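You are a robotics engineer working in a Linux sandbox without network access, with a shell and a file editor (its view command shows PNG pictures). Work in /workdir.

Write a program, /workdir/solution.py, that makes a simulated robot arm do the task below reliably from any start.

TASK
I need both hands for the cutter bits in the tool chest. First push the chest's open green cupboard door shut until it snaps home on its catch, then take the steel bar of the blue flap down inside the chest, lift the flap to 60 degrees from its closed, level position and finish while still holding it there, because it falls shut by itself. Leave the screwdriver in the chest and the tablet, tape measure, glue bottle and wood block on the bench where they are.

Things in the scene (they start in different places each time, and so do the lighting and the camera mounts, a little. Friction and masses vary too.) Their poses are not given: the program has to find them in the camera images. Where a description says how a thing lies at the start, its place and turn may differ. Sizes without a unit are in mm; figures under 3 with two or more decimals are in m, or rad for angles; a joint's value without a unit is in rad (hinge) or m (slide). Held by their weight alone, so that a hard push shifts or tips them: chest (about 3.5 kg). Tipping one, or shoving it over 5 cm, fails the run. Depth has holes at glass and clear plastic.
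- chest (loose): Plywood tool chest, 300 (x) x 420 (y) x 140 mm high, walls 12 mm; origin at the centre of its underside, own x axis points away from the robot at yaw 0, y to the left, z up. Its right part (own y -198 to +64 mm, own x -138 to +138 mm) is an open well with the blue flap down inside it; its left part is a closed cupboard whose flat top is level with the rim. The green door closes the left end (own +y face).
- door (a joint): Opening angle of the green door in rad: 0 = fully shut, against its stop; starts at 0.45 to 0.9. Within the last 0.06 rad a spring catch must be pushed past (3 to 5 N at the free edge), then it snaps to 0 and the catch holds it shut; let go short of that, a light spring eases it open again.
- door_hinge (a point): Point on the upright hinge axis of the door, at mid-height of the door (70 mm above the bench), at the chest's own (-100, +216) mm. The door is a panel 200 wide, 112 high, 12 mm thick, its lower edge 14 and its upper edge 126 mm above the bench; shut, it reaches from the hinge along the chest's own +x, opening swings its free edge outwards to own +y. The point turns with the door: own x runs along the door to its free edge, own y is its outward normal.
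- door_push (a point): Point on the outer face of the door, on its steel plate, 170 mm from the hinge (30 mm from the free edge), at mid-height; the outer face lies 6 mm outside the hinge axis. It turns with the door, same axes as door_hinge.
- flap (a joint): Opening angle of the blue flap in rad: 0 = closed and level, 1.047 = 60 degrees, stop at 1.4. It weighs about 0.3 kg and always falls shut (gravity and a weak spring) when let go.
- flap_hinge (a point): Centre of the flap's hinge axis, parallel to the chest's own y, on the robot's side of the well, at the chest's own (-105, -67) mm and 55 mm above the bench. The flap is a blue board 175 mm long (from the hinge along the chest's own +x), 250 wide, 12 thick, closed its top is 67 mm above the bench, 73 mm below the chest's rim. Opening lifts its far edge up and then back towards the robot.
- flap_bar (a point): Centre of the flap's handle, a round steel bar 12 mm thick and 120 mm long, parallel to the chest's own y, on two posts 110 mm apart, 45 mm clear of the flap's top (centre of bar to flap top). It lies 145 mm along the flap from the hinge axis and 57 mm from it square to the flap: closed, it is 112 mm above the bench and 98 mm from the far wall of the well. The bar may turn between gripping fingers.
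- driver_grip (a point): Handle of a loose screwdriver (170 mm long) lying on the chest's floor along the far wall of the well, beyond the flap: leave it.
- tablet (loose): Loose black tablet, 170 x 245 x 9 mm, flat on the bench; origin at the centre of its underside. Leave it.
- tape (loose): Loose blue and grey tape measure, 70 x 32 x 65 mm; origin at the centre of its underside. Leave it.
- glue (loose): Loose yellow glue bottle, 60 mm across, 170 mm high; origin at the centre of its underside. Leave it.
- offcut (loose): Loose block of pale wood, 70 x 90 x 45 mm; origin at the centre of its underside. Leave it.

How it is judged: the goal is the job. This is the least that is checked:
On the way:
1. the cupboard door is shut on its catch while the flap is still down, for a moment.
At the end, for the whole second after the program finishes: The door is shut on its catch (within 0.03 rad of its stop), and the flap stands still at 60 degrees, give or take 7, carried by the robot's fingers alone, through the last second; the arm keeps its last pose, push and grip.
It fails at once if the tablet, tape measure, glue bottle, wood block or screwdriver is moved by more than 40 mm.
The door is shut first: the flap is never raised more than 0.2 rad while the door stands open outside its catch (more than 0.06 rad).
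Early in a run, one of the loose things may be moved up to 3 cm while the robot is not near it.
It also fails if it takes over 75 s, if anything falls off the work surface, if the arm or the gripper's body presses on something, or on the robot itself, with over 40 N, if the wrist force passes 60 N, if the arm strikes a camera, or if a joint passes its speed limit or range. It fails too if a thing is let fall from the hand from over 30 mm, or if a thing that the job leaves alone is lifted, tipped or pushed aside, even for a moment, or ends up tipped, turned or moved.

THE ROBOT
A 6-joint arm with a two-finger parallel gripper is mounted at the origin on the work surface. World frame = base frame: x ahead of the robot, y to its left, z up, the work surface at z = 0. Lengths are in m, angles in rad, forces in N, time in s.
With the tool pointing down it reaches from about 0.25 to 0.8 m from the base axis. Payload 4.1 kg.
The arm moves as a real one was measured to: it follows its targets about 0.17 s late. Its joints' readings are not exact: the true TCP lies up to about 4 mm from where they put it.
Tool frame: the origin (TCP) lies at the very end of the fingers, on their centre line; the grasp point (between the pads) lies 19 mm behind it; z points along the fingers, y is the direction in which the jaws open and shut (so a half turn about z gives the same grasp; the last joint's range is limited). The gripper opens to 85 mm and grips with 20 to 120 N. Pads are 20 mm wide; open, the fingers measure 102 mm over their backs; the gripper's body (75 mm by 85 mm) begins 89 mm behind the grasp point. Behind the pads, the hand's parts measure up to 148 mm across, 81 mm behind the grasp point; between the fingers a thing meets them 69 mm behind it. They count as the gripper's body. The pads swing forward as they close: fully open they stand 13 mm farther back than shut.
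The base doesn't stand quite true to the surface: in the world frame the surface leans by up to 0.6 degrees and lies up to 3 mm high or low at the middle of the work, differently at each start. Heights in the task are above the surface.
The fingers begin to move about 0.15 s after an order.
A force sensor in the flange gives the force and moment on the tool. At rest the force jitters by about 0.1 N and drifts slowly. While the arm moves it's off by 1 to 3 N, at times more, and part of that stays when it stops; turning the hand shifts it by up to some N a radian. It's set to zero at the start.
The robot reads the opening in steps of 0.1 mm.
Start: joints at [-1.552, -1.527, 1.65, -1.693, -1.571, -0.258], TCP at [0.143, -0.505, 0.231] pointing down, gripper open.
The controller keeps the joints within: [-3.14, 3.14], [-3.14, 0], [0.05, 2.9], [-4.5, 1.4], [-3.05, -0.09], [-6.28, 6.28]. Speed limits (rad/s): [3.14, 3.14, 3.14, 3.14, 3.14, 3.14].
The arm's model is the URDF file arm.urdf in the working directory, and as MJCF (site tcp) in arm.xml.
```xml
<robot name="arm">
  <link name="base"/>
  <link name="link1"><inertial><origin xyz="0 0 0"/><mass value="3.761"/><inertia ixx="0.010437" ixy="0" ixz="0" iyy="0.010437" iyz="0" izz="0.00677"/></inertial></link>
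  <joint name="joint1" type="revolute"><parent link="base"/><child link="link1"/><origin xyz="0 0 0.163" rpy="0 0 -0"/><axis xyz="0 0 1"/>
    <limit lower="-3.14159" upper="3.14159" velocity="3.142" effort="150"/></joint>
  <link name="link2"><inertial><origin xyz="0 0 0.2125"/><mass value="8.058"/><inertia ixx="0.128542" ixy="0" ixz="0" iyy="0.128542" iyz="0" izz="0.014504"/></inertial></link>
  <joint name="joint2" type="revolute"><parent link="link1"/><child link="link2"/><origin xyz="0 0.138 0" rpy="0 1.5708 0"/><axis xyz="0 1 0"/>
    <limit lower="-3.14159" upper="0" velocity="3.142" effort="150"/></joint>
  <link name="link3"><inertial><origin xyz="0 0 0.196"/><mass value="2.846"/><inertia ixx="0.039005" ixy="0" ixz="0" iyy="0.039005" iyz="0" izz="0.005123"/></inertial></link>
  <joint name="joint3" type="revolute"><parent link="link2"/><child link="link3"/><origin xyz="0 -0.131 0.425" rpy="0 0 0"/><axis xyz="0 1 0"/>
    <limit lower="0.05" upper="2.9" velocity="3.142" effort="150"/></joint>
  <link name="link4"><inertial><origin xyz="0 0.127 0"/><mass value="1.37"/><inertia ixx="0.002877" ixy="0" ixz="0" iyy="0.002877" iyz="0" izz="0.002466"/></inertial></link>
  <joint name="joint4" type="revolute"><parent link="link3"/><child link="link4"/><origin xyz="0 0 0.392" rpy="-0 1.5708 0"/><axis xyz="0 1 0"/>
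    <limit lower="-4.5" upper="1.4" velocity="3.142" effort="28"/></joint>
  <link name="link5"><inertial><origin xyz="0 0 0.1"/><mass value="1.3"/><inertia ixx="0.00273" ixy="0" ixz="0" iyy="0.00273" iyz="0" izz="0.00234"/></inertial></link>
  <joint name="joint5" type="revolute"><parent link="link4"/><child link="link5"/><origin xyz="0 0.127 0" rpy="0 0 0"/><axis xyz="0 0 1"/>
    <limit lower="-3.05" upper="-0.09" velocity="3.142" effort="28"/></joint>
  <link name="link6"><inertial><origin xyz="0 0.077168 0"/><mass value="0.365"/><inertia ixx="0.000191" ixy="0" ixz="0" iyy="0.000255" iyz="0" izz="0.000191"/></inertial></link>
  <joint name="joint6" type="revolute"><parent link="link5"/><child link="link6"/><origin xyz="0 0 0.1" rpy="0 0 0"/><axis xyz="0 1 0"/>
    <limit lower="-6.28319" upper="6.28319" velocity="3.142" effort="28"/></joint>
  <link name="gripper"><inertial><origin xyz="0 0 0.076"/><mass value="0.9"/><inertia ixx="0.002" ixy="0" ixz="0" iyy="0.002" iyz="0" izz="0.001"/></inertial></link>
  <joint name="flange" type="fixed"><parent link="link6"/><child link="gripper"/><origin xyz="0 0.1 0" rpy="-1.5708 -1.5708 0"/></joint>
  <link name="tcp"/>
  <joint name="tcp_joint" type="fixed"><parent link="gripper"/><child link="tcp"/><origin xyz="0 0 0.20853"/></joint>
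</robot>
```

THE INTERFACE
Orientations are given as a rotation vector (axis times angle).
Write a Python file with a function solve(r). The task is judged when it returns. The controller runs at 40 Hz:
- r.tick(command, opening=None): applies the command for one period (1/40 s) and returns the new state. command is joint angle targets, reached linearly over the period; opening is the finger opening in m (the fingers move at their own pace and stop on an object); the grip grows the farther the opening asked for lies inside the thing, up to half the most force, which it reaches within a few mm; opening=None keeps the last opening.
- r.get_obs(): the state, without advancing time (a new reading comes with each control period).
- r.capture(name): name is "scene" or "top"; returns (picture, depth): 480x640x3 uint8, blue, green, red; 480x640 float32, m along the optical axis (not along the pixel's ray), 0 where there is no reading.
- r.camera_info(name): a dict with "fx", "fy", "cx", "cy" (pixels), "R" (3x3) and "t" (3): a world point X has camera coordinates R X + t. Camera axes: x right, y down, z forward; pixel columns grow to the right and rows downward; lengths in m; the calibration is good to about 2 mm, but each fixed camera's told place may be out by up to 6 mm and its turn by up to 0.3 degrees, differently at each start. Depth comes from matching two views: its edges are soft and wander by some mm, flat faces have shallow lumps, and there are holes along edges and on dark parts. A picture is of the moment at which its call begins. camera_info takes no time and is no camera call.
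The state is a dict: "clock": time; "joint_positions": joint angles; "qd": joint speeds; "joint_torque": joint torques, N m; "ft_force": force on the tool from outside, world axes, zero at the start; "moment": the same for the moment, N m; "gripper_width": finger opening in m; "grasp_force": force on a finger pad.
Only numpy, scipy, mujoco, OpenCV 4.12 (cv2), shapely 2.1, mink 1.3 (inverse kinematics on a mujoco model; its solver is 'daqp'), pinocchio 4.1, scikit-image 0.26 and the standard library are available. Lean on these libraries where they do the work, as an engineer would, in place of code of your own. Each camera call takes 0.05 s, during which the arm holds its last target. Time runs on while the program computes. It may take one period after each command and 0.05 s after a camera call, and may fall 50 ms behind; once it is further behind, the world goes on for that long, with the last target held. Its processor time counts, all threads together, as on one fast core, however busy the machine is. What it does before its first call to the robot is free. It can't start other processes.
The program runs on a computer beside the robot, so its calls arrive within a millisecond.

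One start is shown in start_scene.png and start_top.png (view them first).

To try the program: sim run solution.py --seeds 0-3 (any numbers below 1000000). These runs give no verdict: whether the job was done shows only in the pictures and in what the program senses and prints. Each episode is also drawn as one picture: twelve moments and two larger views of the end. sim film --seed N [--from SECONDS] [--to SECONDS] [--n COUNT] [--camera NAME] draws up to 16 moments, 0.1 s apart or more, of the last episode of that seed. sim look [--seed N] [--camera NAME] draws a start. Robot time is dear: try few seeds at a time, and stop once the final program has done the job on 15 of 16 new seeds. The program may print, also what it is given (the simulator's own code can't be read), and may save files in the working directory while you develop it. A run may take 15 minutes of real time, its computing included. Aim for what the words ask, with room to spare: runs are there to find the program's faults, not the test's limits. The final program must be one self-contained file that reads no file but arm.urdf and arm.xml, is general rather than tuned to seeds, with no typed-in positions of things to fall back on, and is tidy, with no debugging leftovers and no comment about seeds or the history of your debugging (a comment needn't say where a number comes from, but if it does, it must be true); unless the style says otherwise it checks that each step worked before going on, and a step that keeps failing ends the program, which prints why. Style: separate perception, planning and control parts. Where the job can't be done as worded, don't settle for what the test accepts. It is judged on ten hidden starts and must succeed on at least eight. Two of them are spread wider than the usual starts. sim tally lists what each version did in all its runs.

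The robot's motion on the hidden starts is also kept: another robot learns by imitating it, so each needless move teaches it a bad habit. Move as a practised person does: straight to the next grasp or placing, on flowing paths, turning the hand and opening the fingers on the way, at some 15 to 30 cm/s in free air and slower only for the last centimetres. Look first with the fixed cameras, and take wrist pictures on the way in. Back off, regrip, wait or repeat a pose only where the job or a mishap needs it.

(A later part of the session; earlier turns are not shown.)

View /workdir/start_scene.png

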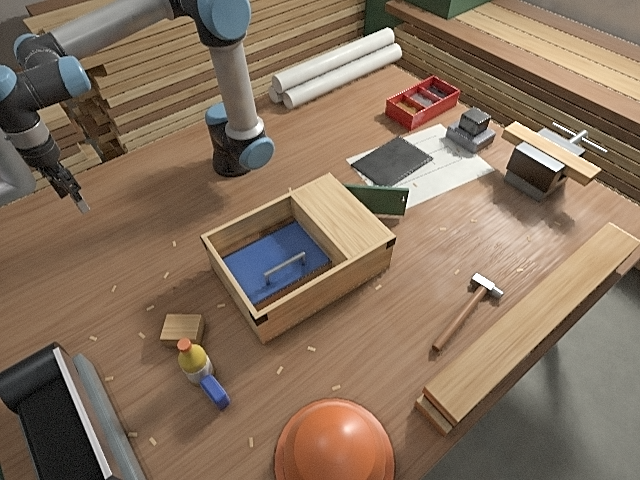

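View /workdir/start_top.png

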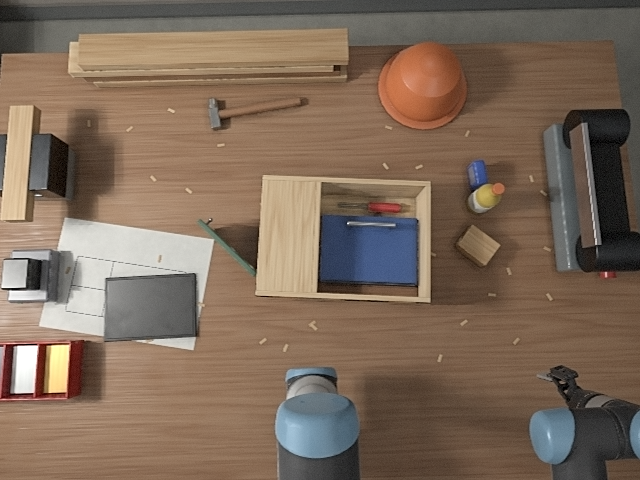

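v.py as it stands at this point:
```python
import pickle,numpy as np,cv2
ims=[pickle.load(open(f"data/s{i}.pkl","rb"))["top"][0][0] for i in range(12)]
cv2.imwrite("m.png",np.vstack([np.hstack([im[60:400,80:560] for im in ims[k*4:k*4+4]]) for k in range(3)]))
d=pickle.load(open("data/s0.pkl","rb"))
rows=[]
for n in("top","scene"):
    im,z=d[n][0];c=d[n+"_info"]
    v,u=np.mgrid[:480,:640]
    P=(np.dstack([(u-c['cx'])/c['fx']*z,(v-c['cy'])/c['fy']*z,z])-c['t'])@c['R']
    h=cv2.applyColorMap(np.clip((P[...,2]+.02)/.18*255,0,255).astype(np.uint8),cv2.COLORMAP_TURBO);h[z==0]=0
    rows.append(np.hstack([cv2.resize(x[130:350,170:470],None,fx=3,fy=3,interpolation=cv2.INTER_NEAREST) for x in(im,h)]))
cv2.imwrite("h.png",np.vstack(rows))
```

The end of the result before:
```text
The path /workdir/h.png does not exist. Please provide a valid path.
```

```bash
cd /workdir; sed -i 's/data\/s{i}.pkl","rb"))\["top"\]/data\/s{i%11}.pkl","rb"))["top"]/' v.py; python3 v.py; ls pics; sim tally
```

View /workdir/m.png

View /workdir/h.png

```text
version 1, grab.py: 1 runs, on seeds 0; peak wrist force 0 N, highest fall 0 mm, largest shift of a thing to be left alone 0 mm
version 2, grab.py: 11 runs, on seeds 1-11; peak wrist force 0 N, highest fall 0 mm, largest shift of a thing to be left alone 0 mm
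The program as it stands hasn't run.
```

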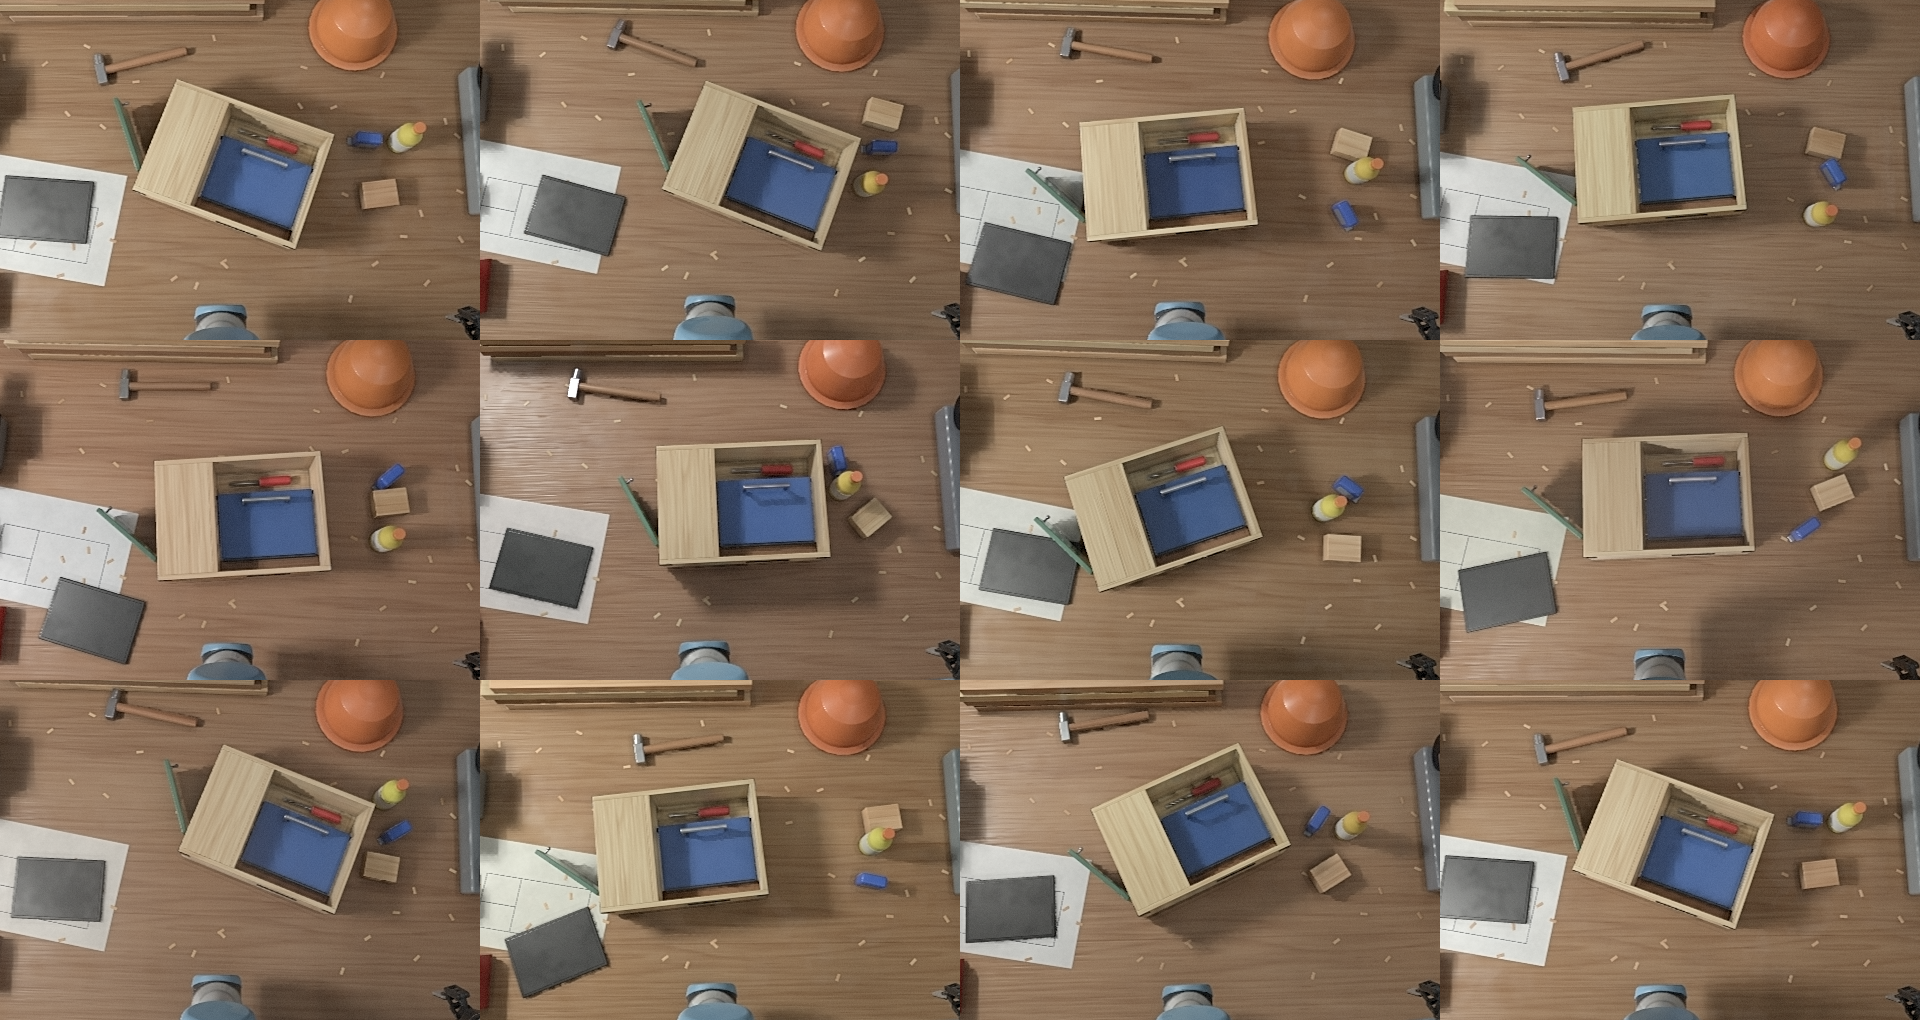

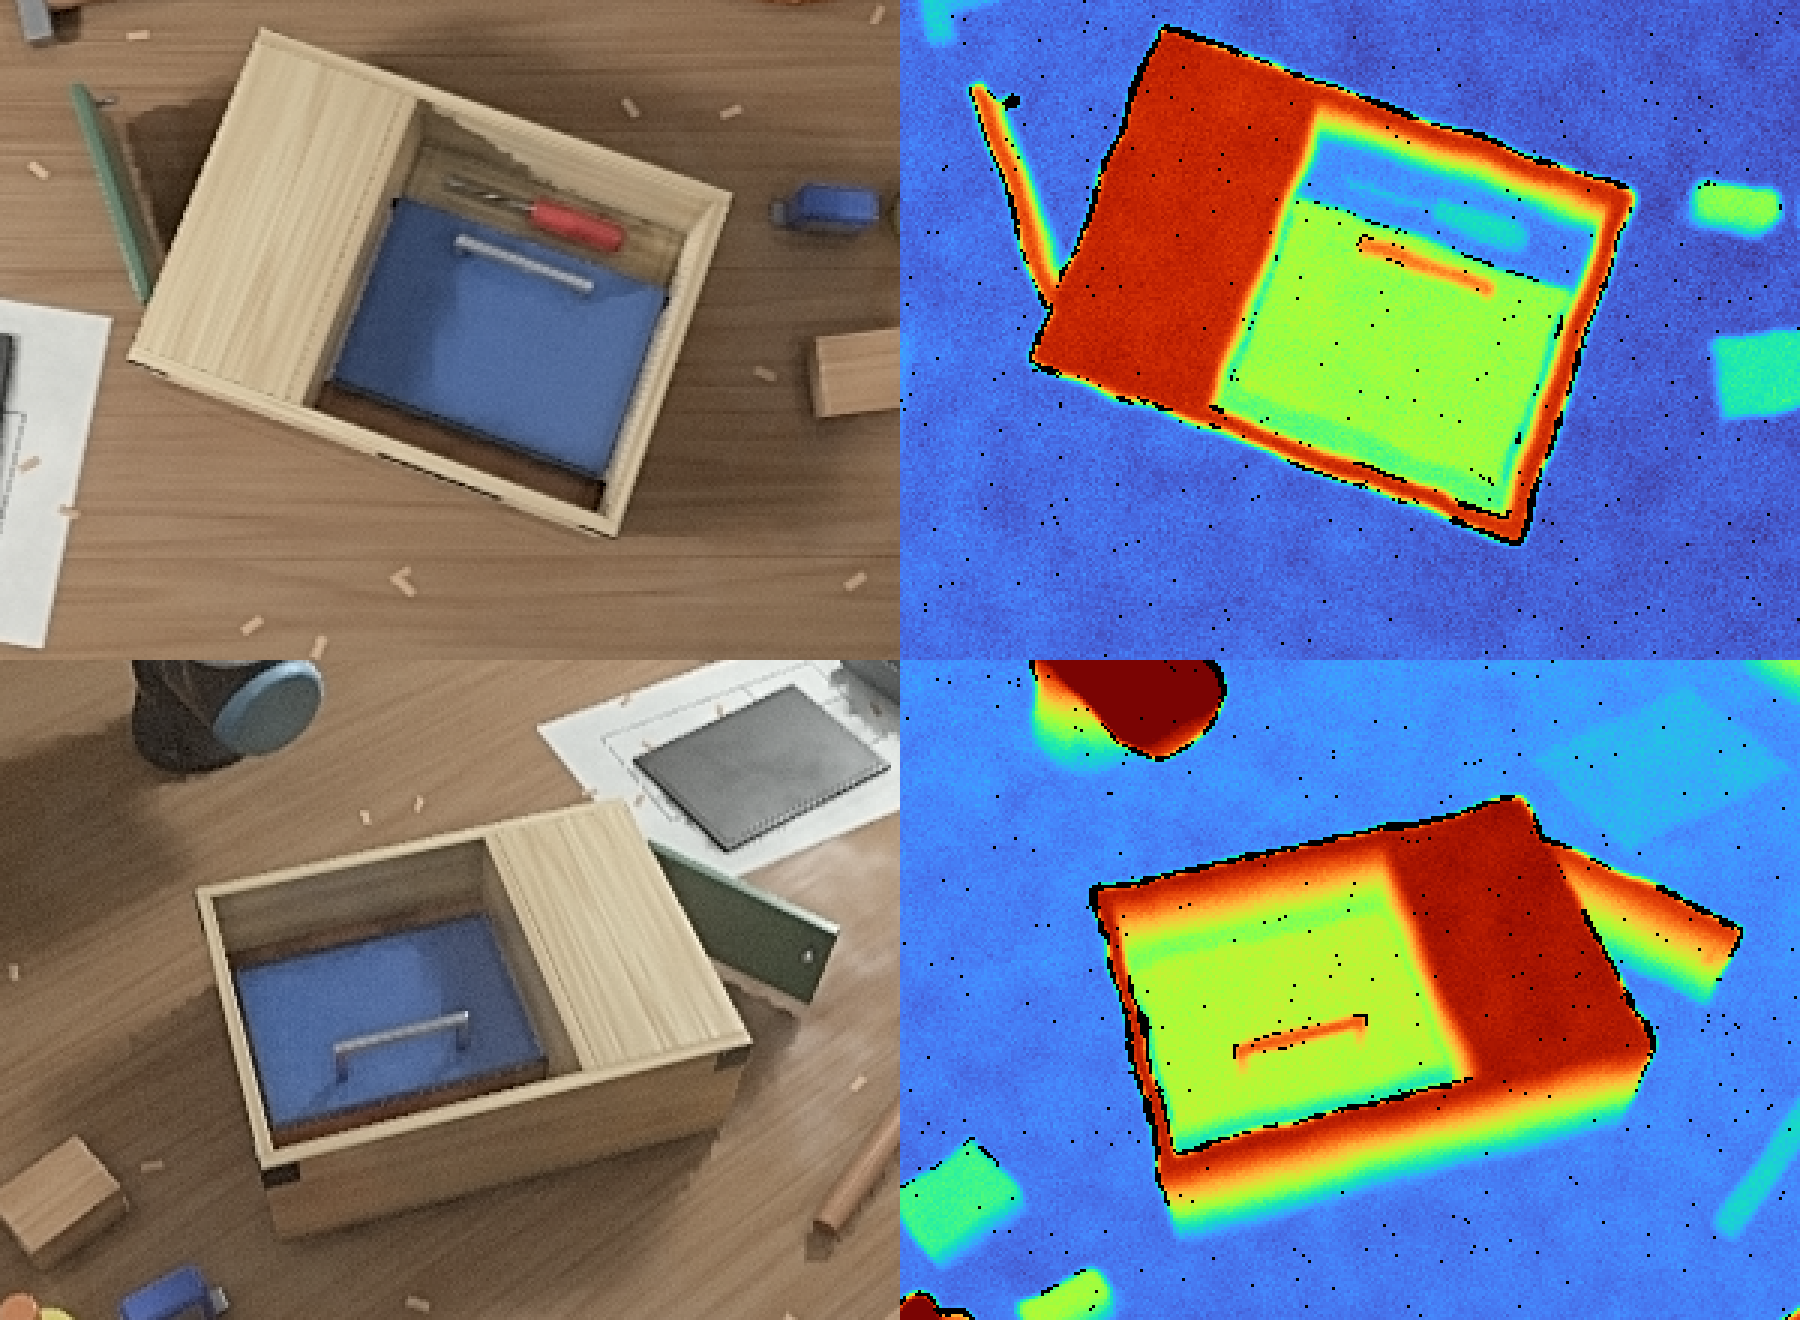

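```bash
cd /workdir; cat > p1.py <<'E'
"""Shut the tool chest's cupboard door, then lift its flap to 60 degrees and hold it there."""
from dataclasses import dataclass, replace

import cv2
import mink
import mujoco
import numpy as np
from scipy.optimize import least_squares
from scipy.spatial.transform import Rotation

# ---------------------------------------------------------------------------------------------
# The chest, in its own frame (m, rad)
# ---------------------------------------------------------------------------------------------

RIM_HEIGHT = 0.140
FLAP_TOP = 0.067
FLAP_CENTRE = np.array([-0.0175, -0.067])
FLAP_HINGE = np.array([-0.105, -0.067, 0.055])
FLAP_LENGTH, FLAP_WIDTH, FLAP_THICKNESS = 0.175, 0.250, 0.012
FLAP_GOAL = np.radians(60)
BAR_RADIUS = np.hypot(0.145, 0.057)  # hinge axis to bar
BAR_PHASE = np.arctan2(0.057, 0.145)  # elevation of the bar over the hinge, flap closed
BAR_THICKNESS = 0.012
DOOR_HINGE = np.array([-0.100, 0.216, 0.070])
DOOR_WIDTH, DOOR_TOP, DOOR_FACE = 0.200, 0.126, 0.006
DOOR_PUSH_RADIUS = 0.170
DOOR_CATCH = 0.06

CHEST_BOXES = np.array([  # lower corner, upper corner
    [[-0.150, 0.064, 0.0], [0.150, 0.210, 0.140]],  # cupboard
    [[-0.150, -0.210, 0.0], [-0.138, 0.210, 0.140]],  # near wall
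    [[0.138, -0.210, 0.0], [0.150, 0.210, 0.140]],  # far wall
    [[-0.150, -0.210, 0.0], [0.150, -0.198, 0.140]],  # right wall
    [[-0.105, -0.192, 0.055], [0.070, 0.058, 0.067]],  # closed flap
    [[0.035, -0.127, 0.107], [0.045, -0.007, 0.117]],  # bar
])


class StepFailed(Exception):
    """A step of the job did not work; the message says why."""


def turn_z(angle):
    return Rotation.from_rotvec([0.0, 0.0, angle]).as_matrix()


@dataclass(frozen=True)
class ChestPose:
    """Where the chest stands: x, y, yaw, on the bench plane z = bench . (x, y, 1)."""
    x: float
    y: float
    yaw: float
    bench: np.ndarray

    @property
    def origin(self):
        return np.array([self.x, self.y, self.bench @ [self.x, self.y, 1.0]])

    @property
    def axes(self):
        lean = Rotation.from_rotvec([self.bench[1], -self.bench[0], 0.0]).as_matrix()
        return lean @ turn_z(self.yaw)

    def to_world(self, points):
        return np.asarray(points) @ self.axes.T + self.origin

    def to_own(self, points):
        return (np.asarray(points) - self.origin) @ self.axes

    def moved(self, dx, dy, dyaw):
        return replace(self, x=self.x + dx, y=self.y + dy, yaw=self.yaw + dyaw)


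# ---------------------------------------------------------------------------------------------
# Perception
# ---------------------------------------------------------------------------------------------

class View:
    """One camera picture, with a world point and a colour for each pixel."""

    def __init__(self, picture, depth, rays, eye):
        self.rays, self.eye = rays, eye
        self.valid = depth > 0
        self.points = rays * depth[..., None] + eye
        self.hsv = cv2.cvtColor(picture, cv2.COLOR_BGR2HSV)

    def blue(self):
        return cv2.inRange(self.hsv, (98, 80, 25), (125, 255, 255)) > 0

    def green(self):
        return cv2.inRange(self.hsv, (45, 45, 20), (92, 255, 255)) > 0

    def cloud(self, stride):
        return self.points[::stride, ::stride][self.valid[::stride, ::stride]].astype(float)


class Camera:
    def __init__(self, robot, name):
        self.robot, self.name = robot, name
        info = robot.camera_info(name)
        rotation = np.asarray(info["R"])
        v, u = np.mgrid[:480, :640]
        rays = np.dstack([(u - info["cx"]) / info["fx"], (v - info["cy"]) / info["fy"],
                          np.ones(u.shape)])
        self.rays = (rays @ rotation).astype(np.float32)
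        self.eye = (-rotation.T @ np.asarray(info["t"])).astype(np.float32)

    def look(self):
        return View(*self.robot.capture(self.name), self.rays, self.eye)


def fit_bench(view):
    """The bench plane as seen by one camera, within the arm's reach."""
    points = view.cloud(5)
    points = points[(points[:, 0] > 0.15) & (np.hypot(points[:, 0], points[:, 1]) < 0.8)]
    design = np.c_[points[:, :2], np.ones(len(points))]
    plane = np.zeros(3)
    for band in (0.025, 0.010, 0.005, 0.004):
        near = np.abs(points[:, 2] - design @ plane) < band
        plane = np.linalg.lstsq(design[near], points[near, 2], rcond=None)[0]
    return plane


def find_chest(view, bench):
    """A rough pose: the blue flap gives the place, the cupboard's top beside it the turn."""
    height = view.points[..., 2] - view.points[..., :2] @ bench[:2] - bench[2]
    flap = view.blue() & view.valid & (np.abs(height - FLAP_TOP) < 0.015)
    count, labels, stats, _ = cv2.connectedComponentsWithStats(flap.astype(np.uint8))
    if count < 2 or stats[1:, cv2.CC_STAT_AREA].max() < 1000:
        raise StepFailed("the blue flap is not to be seen")
    flap_xy = view.points[labels == 1 + stats[1:, cv2.CC_STAT_AREA].argmax()][:, :2]
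    centre, _, degrees = cv2.minAreaRect(flap_xy)
    rim = view.points[view.valid & (np.abs(height - RIM_HEIGHT) < 0.008)].astype(float)

    def pose_at(yaw):
        x, y = centre - turn_z(yaw)[:2, :2] @ FLAP_CENTRE
        return ChestPose(x, y, (yaw + np.pi) % (2 * np.pi) - np.pi, bench)

    def points_on_cupboard(pose):
        own = pose.to_own(rim)[:, :2]
        return np.all((own > CHEST_BOXES[0, 0, :2]) & (own < CHEST_BOXES[0, 1, :2]), axis=1).sum()

    return max((pose_at(np.radians(degrees + 90 * k)) for k in range(4)), key=points_on_cupboard)


def box_distance(points, boxes):
    """Signed distance from each point to the nearest of the boxes."""
    centres, halves = boxes.mean(axis=1), (boxes[:, 1] - boxes[:, 0]) / 2
    excess = np.abs(points.T[:, None, :] - centres.T[..., None]) - halves.T[..., None]
    outside = np.sqrt((np.maximum(excess, 0) ** 2).sum(axis=0))
    return (outside + np.minimum(excess.max(axis=0), 0)).min(axis=0)


def fit_chest(view, guess, stride=3):
    """Fit the chest's boxes to the depth points, from a guess that is good to a few cm."""
    cloud = view.cloud(stride)
    own = guess.to_own(cloud)
    cloud = cloud[(np.abs(own[:, 0]) < 0.2) & (np.abs(own[:, 1]) < 0.26)
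                  & (own[:, 2] > 0.035) & (own[:, 2] < RIM_HEIGHT + 0.01)]
    pose = guess
    for gate, scale in ((0.045, 0.008), (0.010, 0.002)):
        points = cloud[box_distance(pose.to_own(cloud), CHEST_BOXES) < gate]
        if len(points) * stride ** 2 < 4000:
            raise StepFailed("too little of the chest is to be seen")

        def misfit(change):
            own = pose.moved(*change[:3]).to_own(points) - [0.0, 0.0, change[3]]
            return box_distance(own, CHEST_BOXES)

        fit = least_squares(misfit, np.zeros(4), loss="cauchy", f_scale=scale,
                            x_scale=[0.01, 0.01, 0.05, 0.01], ftol=1e-3, max_nfev=15)
        pose = pose.moved(*fit.x[:3])
    if np.median(np.abs(fit.fun)) > 0.003:
        raise StepFailed("what the camera sees does not fit the chest's shape")
    return pose


def door_angle(view, chest):
    """The door's opening angle: where its top face covers the most green at the right height."""
    green = view.green()
    rays = view.rays[green] @ chest.axes
    eye = chest.to_own(view.eye)
    on_top = eye[:2] + rays[:, :2] * ((DOOR_TOP - eye[2]) / rays[:, 2:]) - DOOR_HINGE[:2]
    radius = np.hypot(*on_top.T)
    bearing = np.arctan2(on_top[:, 1], on_top[:, 0])
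    angles = []
    # Ring by ring, the green edge farthest from the camera is an upper edge of the door.
    for inner in np.arange(0.09, DOOR_WIDTH - 0.015, 0.01):
        ring = (radius > inner) & (radius < inner + 0.01) & (bearing > -0.15) & (bearing < 1.5)
        if ring.sum() >= 5:
            angles.append(bearing[ring].max() - DOOR_FACE / (inner + 0.005))
    if len(angles) < 3:
        raise StepFailed("the green door is not to be seen")
    return float(np.median(angles))
E
cat > t1.py <<'E'
import pickle,time,sys,glob
from p1 import *
class R:
    def __init__(s,d):s.d=d;s.k=0
    def camera_info(s,n):return s.d[n+"_info"]
    def capture(s,n):return s.d[n][s.k]
np.set_printoptions(precision=1,suppress=True,linewidth=200)
ims=[]
for i in range(11):
    r=R(pickle.load(open(f"data/s{i}.pkl","rb")))
    out=[]
    for k in (0,1):
      r.k=k
      t=Camera(r,"top").look();s=Camera(r,"scene").look()
      bt,bs=fit_bench(t),fit_bench(s)
      g=find_chest(t,bt);t0=time.process_time()
      a=fit_chest(t,g);t1=time.process_time();b=fit_chest(s,replace(a,bench=bs));t2=time.process_time()
      f=lambda p:np.r_[p.origin*1e3,np.degrees(p.yaw)]
      e=[]
      for an in np.arange(6):
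        try:e.append(np.abs(f(fit_chest(s,b.moved(.033*np.cos(an),.033*np.sin(an),.1*(-1)**an)))-f(b)).max())
        except StepFailed:e.append(99)
      print(i,f(a),"g",f(g)-f(a),"sc",f(b)-f(a),"lean",np.degrees(bt[:2]),np.degrees(bs[:2]),"door %.3f"%door_angle(t,a),"t %.3f %.3f"%(t1-t0,t2-t1),"conv %.1f"%max(e))
    if i<6:
      for n,p in(("top",a),("scene",b)):
        c=r.camera_info(n);im=cv2.resize(r.capture(n)[0],None,fx=3,fy=3,interpolation=cv2.INTER_CUBIC)
        def pr(P):
            X=p.to_world(P)@c['R'].T+c['t'];return np.round((np.c_[X[:,0]/X[:,2]*c['fx']+c['cx'],X[:,1]/X[:,2]*c['fy']+c['cy']]+.5)*3-.5).astype(np.int32)
        for lo,hi in CHEST_BOXES: cv2.polylines(im,[pr([[lo[0],lo[1],hi[2]],[hi[0],lo[1],hi[2]],hi,[lo[0],hi[1],hi[2]]])],True,(0,0,255),1)
        th=door_angle(t,a);cv2.polylines(im,[pr(np.array([[0,-.006,.056],[.2,-.006,.056],[.2,.006,.056],[0,.006,.056]])@turn_z(th).T+DOOR_HINGE)],True,(255,0,255),1)
        u,v=pr([[0,.07,.1]])[0];ims.append(im[v-290:v+290,u-400:u+400])
cv2.imwrite("m.png",np.vstack([np.hstack(ims[k:k+2]) for k in(0,4,10)]))
E
OMP_NUM_THREADS=1 python3 t1.py; sim look --seed 0 --camera x
```

View /workdir/m.png

```text
Traceback (most recent call last):
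  File "/workdir/t1.py", line 16, in <module>
    g=find_chest(t,bt);t0=time.process_time()
  File "/workdir/p1.py", line 132, in find_chest
    centre, _, degrees = cv2.minAreaRect(flap_xy)
                         ~~~~~~~~~~~~~~~^^^^^^^^^
cv2.error: OpenCV(4.12.0) /io/opencv/modules/imgproc/src/convhull.cpp:143: error: (-215:Assertion failed) total >= 0 && (depth == CV_32F || depth == CV_32S) in function 'convexHull'

refused: cameras: scene, top
```

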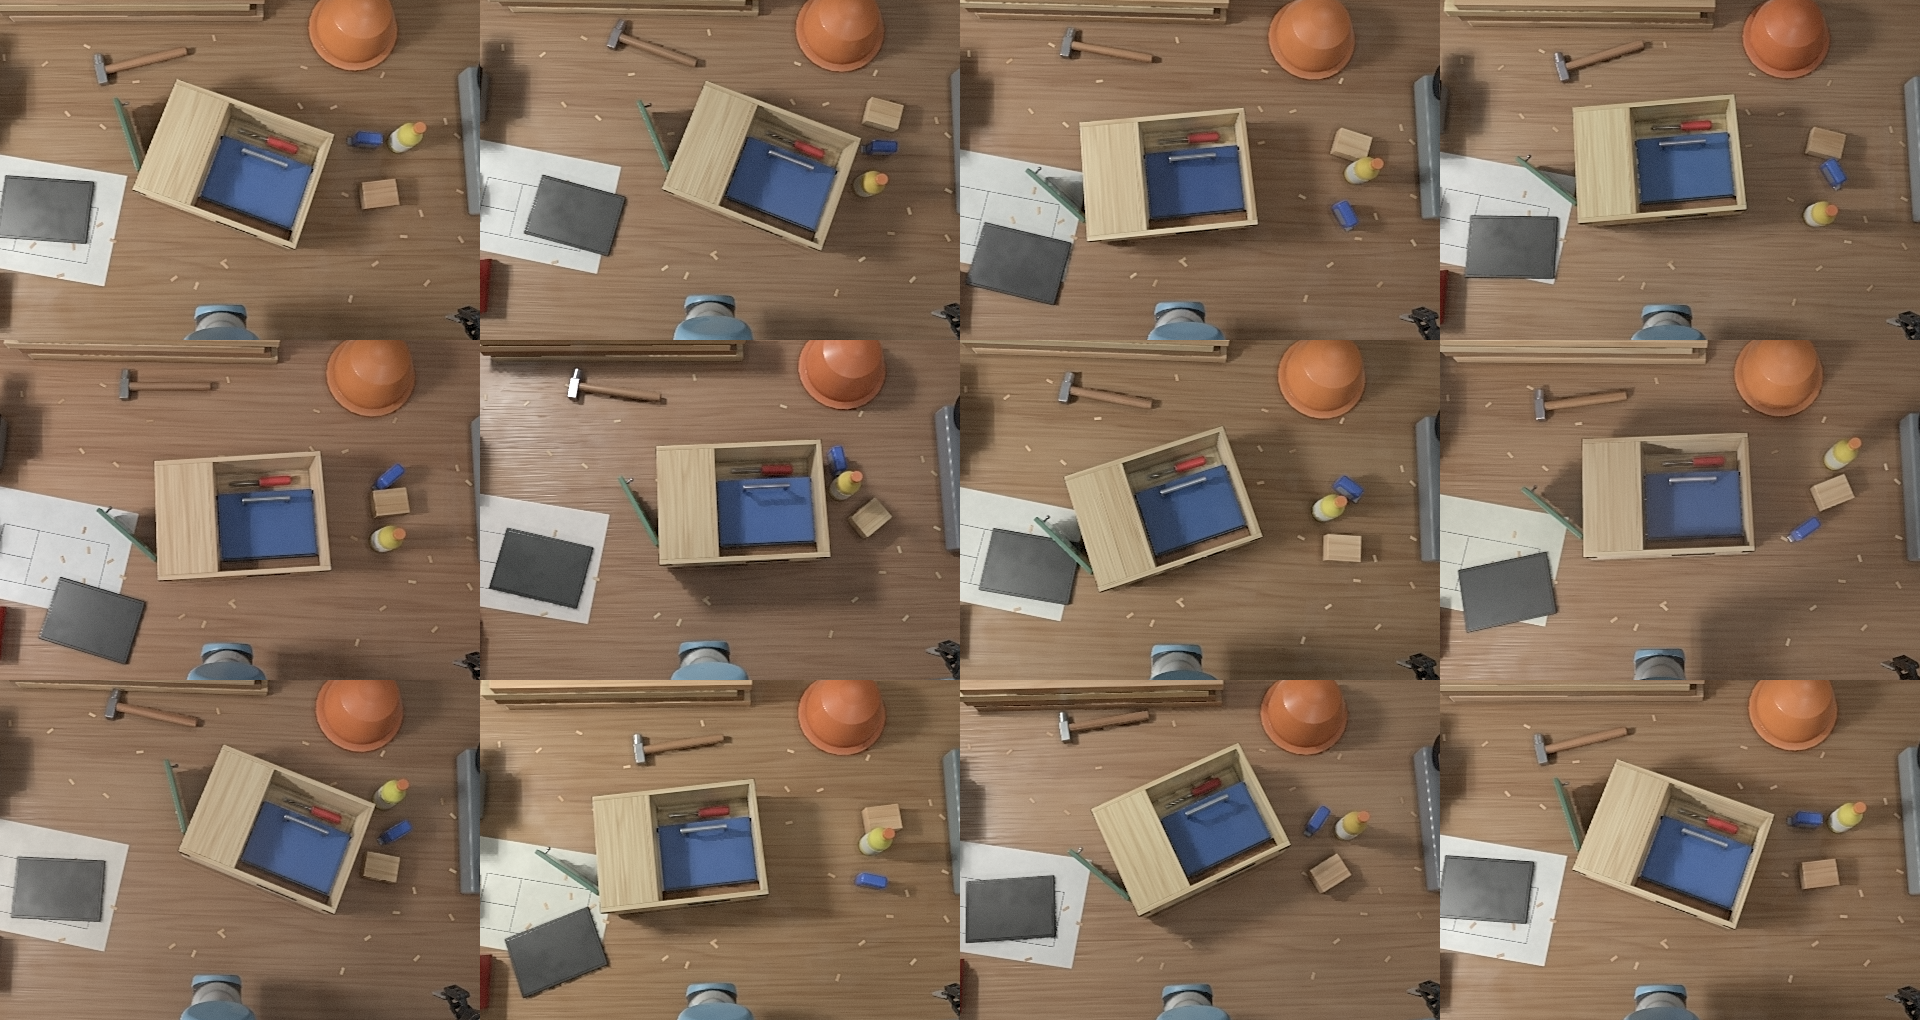

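```bash
cd /workdir; sed -i 's/cv2.minAreaRect(flap_xy)/cv2.minAreaRect(flap_xy.astype(np.float32))/' p1.py; OMP_NUM_THREADS=1 python3 t1.py
```

View /workdir/m.png

```text
0 [550.2 -27.7   1.8 -20.3] g [-0.2  0.8  0.  -0. ] sc [-3.5 -2.7  7.6  2.3] lean [-0.   0.5] [-0.3  0.6] door 0.669 t 0.088 0.145 conv 5.4
0 [549.9 -27.3   1.7 -20.8] g [-0.3  0.6  0.   0.6] sc [-3.1 -2.7  8.   2.7] lean [-0.   0.5] [-0.3  0.6] door 0.671 t 0.085 0.142 conv 5.0
Traceback (most recent call last):
  File "/workdir/t1.py", line 23, in <module>
    print(i,f(a),"g",f(g)-f(a),"sc",f(b)-f(a),"lean",np.degrees(bt[:2]),np.degrees(bs[:2]),"door %.3f"%door_angle(t,a),"t %.3f %.3f"%(t1-t0,t2-t1),"conv %.1f"%max(e))
                                                                                                       ~~~~~~~~~~^^^^^
  File "/workdir/p1.py", line 193, in door_angle
    raise StepFailed("the green door is not to be seen")
p1.StepFailed: the green door is not to be seen
```

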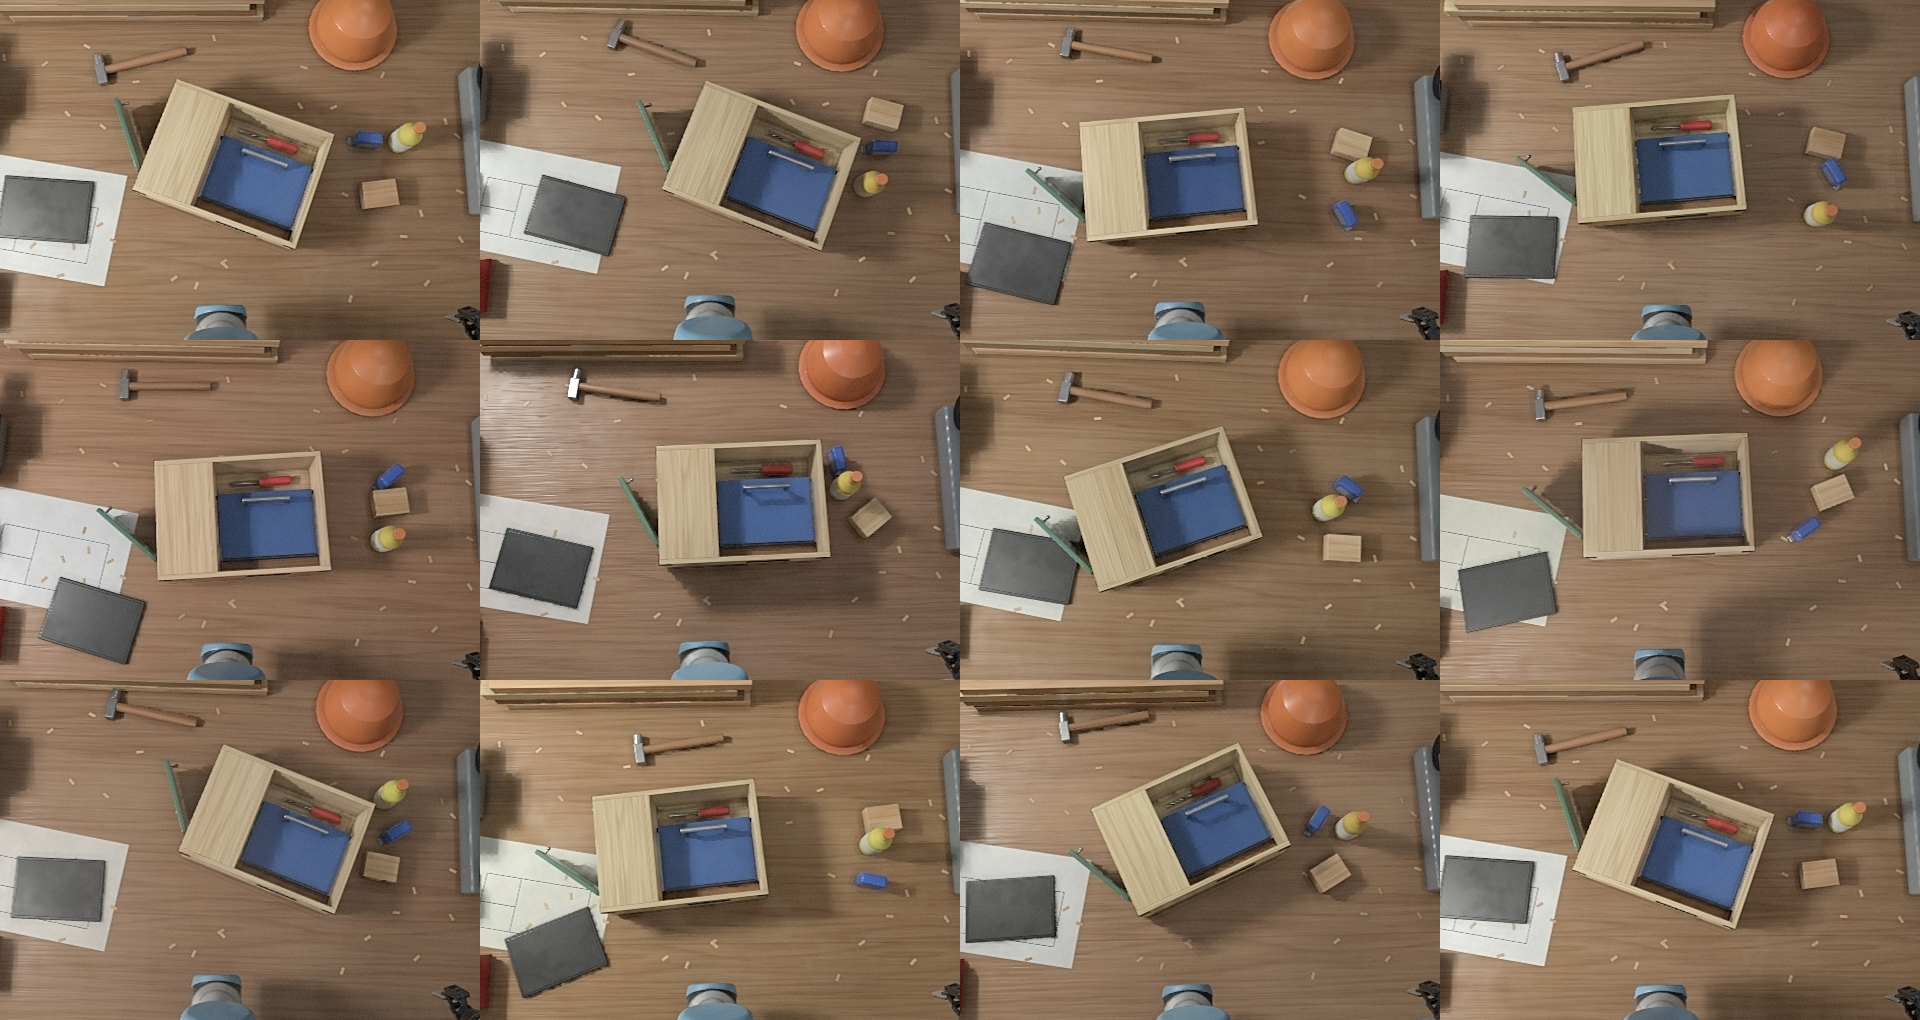

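```bash
cd /workdir; cat > t2.py <<'E'
import pickle,time,sys,glob
from p1 import *
class R:
    def __init__(s,d):s.d=d;s.k=0
    def camera_info(s,n):return s.d[n+"_info"]
    def capture(s,n):return s.d[n][s.k]
rows=[]
for i in (0,1,5):
    r=R(pickle.load(open(f"data/s{i}.pkl","rb")))
    t=Camera(r,"top").look();s=Camera(r,"scene").look()
    bt,bs=fit_bench(t),fit_bench(s)
    g=find_chest(t,bt);a=fit_chest(t,g);b=fit_chest(s,replace(a,bench=bs));print(g,a,b,sep="\n")
    row=[]
    for v,p in((t,a),(s,b)):
        own=p.to_own(v.points[v.valid]);m=(own[:,2]>.02)&(own[:,2]<.16)&(abs(own[:,0])<.2)&(own[:,1]<.42)&(own[:,1]>-.25)
        im=np.zeros((600,1000,3),np.uint8)
        f=lambda x,y:(np.int32((.41-y)*1480),np.int32((.2-x)*1480))
        o=own[m];u,w=f(o[:,0],o[:,1]);col=cv2.applyColorMap((o[:,2]/.16*255).astype(np.uint8)[:,None],cv2.COLORMAP_TURBO)[:,0]
        for k in(0,1):
          for l in (0,1): im[np.clip(w+k,0,599),np.clip(u+l,0,999)]=col
        for lo,hi in CHEST_BOXES:cv2.rectangle(im,f(*lo[:2]),f(*hi[:2]),(255,255,255),1)
        row.append(im)
    rows.append(np.hstack(row))
cv2.imwrite("m.png",np.vstack(rows))
for i in range(11):
    r=R(pickle.load(open(f"data/s{i}.pkl","rb")))
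    t=Camera(r,"top").look();g=find_chest(t,fit_bench(t));own=g.to_own(t.points)
    m=t.valid&(own[...,1]>.25)&(own[...,1]<.4)&(abs(own[...,0])<.12)&(own[...,2]>.118)&(own[...,2]<.135)
    print(i,g.yaw,m.sum(),np.percentile(t.hsv[m],[15,50,85],axis=0).T.tolist() if m.any() else 0)
E
python3 t2.py
```

View /workdir/m.png

```text
ChestPose(x=np.float64(0.5500377516468881), y=np.float64(-0.026895188859801994), yaw=np.float64(-0.35533919266265634), bench=array([-0.00016471,  0.00787018,  0.00208325]))
ChestPose(x=np.float64(0.5502187398452145), y=np.float64(-0.02765487835634069), yaw=np.float64(-0.35502341023561573), bench=array([-0.00016471,  0.00787018,  0.00208325]))
ChestPose(x=np.float64(0.5467550503662031), y=np.float64(-0.030361972933227996), yaw=np.float64(-0.31566621609950013), bench=array([-0.0054395 ,  0.00999522,  0.0126143 ]))
ChestPose(x=np.float64(0.5287439104158268), y=np.float64(-0.12074859935258911), yaw=np.float64(-0.3517151630512778), bench=array([ 0.00860032,  0.00030911, -0.00371308]))
ChestPose(x=np.float64(0.5289069616730534), y=np.float64(-0.12177142889705508), yaw=np.float64(-0.35471822479667), bench=array([ 0.00860032,  0.00030911, -0.00371308]))
ChestPose(x=np.float64(0.5291585708800296), y=np.float64(-0.1179365796296552), yaw=np.float64(-0.34652026113668183), bench=array([ 0.01009942,  0.00145101, -0.00996264]))
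ChestPose(x=np.float64(0.5416719581407616), y=np.float64(-0.09172123552975685), yaw=np.float64(0.036217559375991915), bench=array([ 0.00028383,  0.00982658, -0.00416038]))
ChestPose(x=np.float64(0.542493056984304), y=np.float64(-0.09220292425371325), yaw=np.float64(0.027661106348282262), bench=array([ 0.00028383,  0.00982658, -0.00416038]))
ChestPose(x=np.float64(0.5436443507638998), y=np.float64(-0.09481307086251828), yaw=np.float64(0.03853016458282605), bench=array([-0.00271477,  0.00699764,  0.00330144]))
0 -0.35533919266265634 150 [[49.0, 57.5, 62.0], [41.0, 43.5, 54.0], [85.35, 118.5, 126.0]]
1 -0.3517151630512778 110 [[54.699999999999996, 61.0, 63.0], [39.0, 41.0, 44.0], [117.0, 127.0, 130.0]]
2 0.10805112829437524 142 [[69.0, 71.0, 72.0], [39.0, 44.0, 47.0], [109.15, 123.0, 129.0]]
3 0.09730943448510843 110 [[55.0, 67.0, 70.0], [35.0, 41.0, 46.0], [124.0, 131.0, 136.64999999999998]]
4 0.09033363354953927 137 [[66.0, 73.0, 74.0], [36.0, 41.0, 44.0], [113.0, 118.0, 122.0]]
5 0.036217559375991915 106 [[52.75, 63.0, 67.0], [37.0, 42.0, 46.0], [116.75, 137.0, 141.0]]
6 0.3500974924261353 133 [[68.0, 70.0, 72.0], [43.0, 46.0, 48.0], [117.4, 134.0, 140.0]]
7 0.07459627397658286 174 [[51.95, 58.0, 63.04999999999998], [36.0, 38.0, 42.0], [120.0, 127.0, 131.0]]
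8 -0.366211547812906 113 [[42.0, 52.0, 56.0], [37.0, 39.0, 44.2], [100.0, 114.0, 122.0]]
9 0.10446950952335499 127 [[58.0, 65.0, 68.0], [28.0, 37.0, 43.0], [121.9, 137.0, 147.2]]
10 0.4086649654603445 77 [[52.4, 60.0, 66.0], [36.4, 40.0, 45.0], [109.0, 118.0, 122.0]]
```

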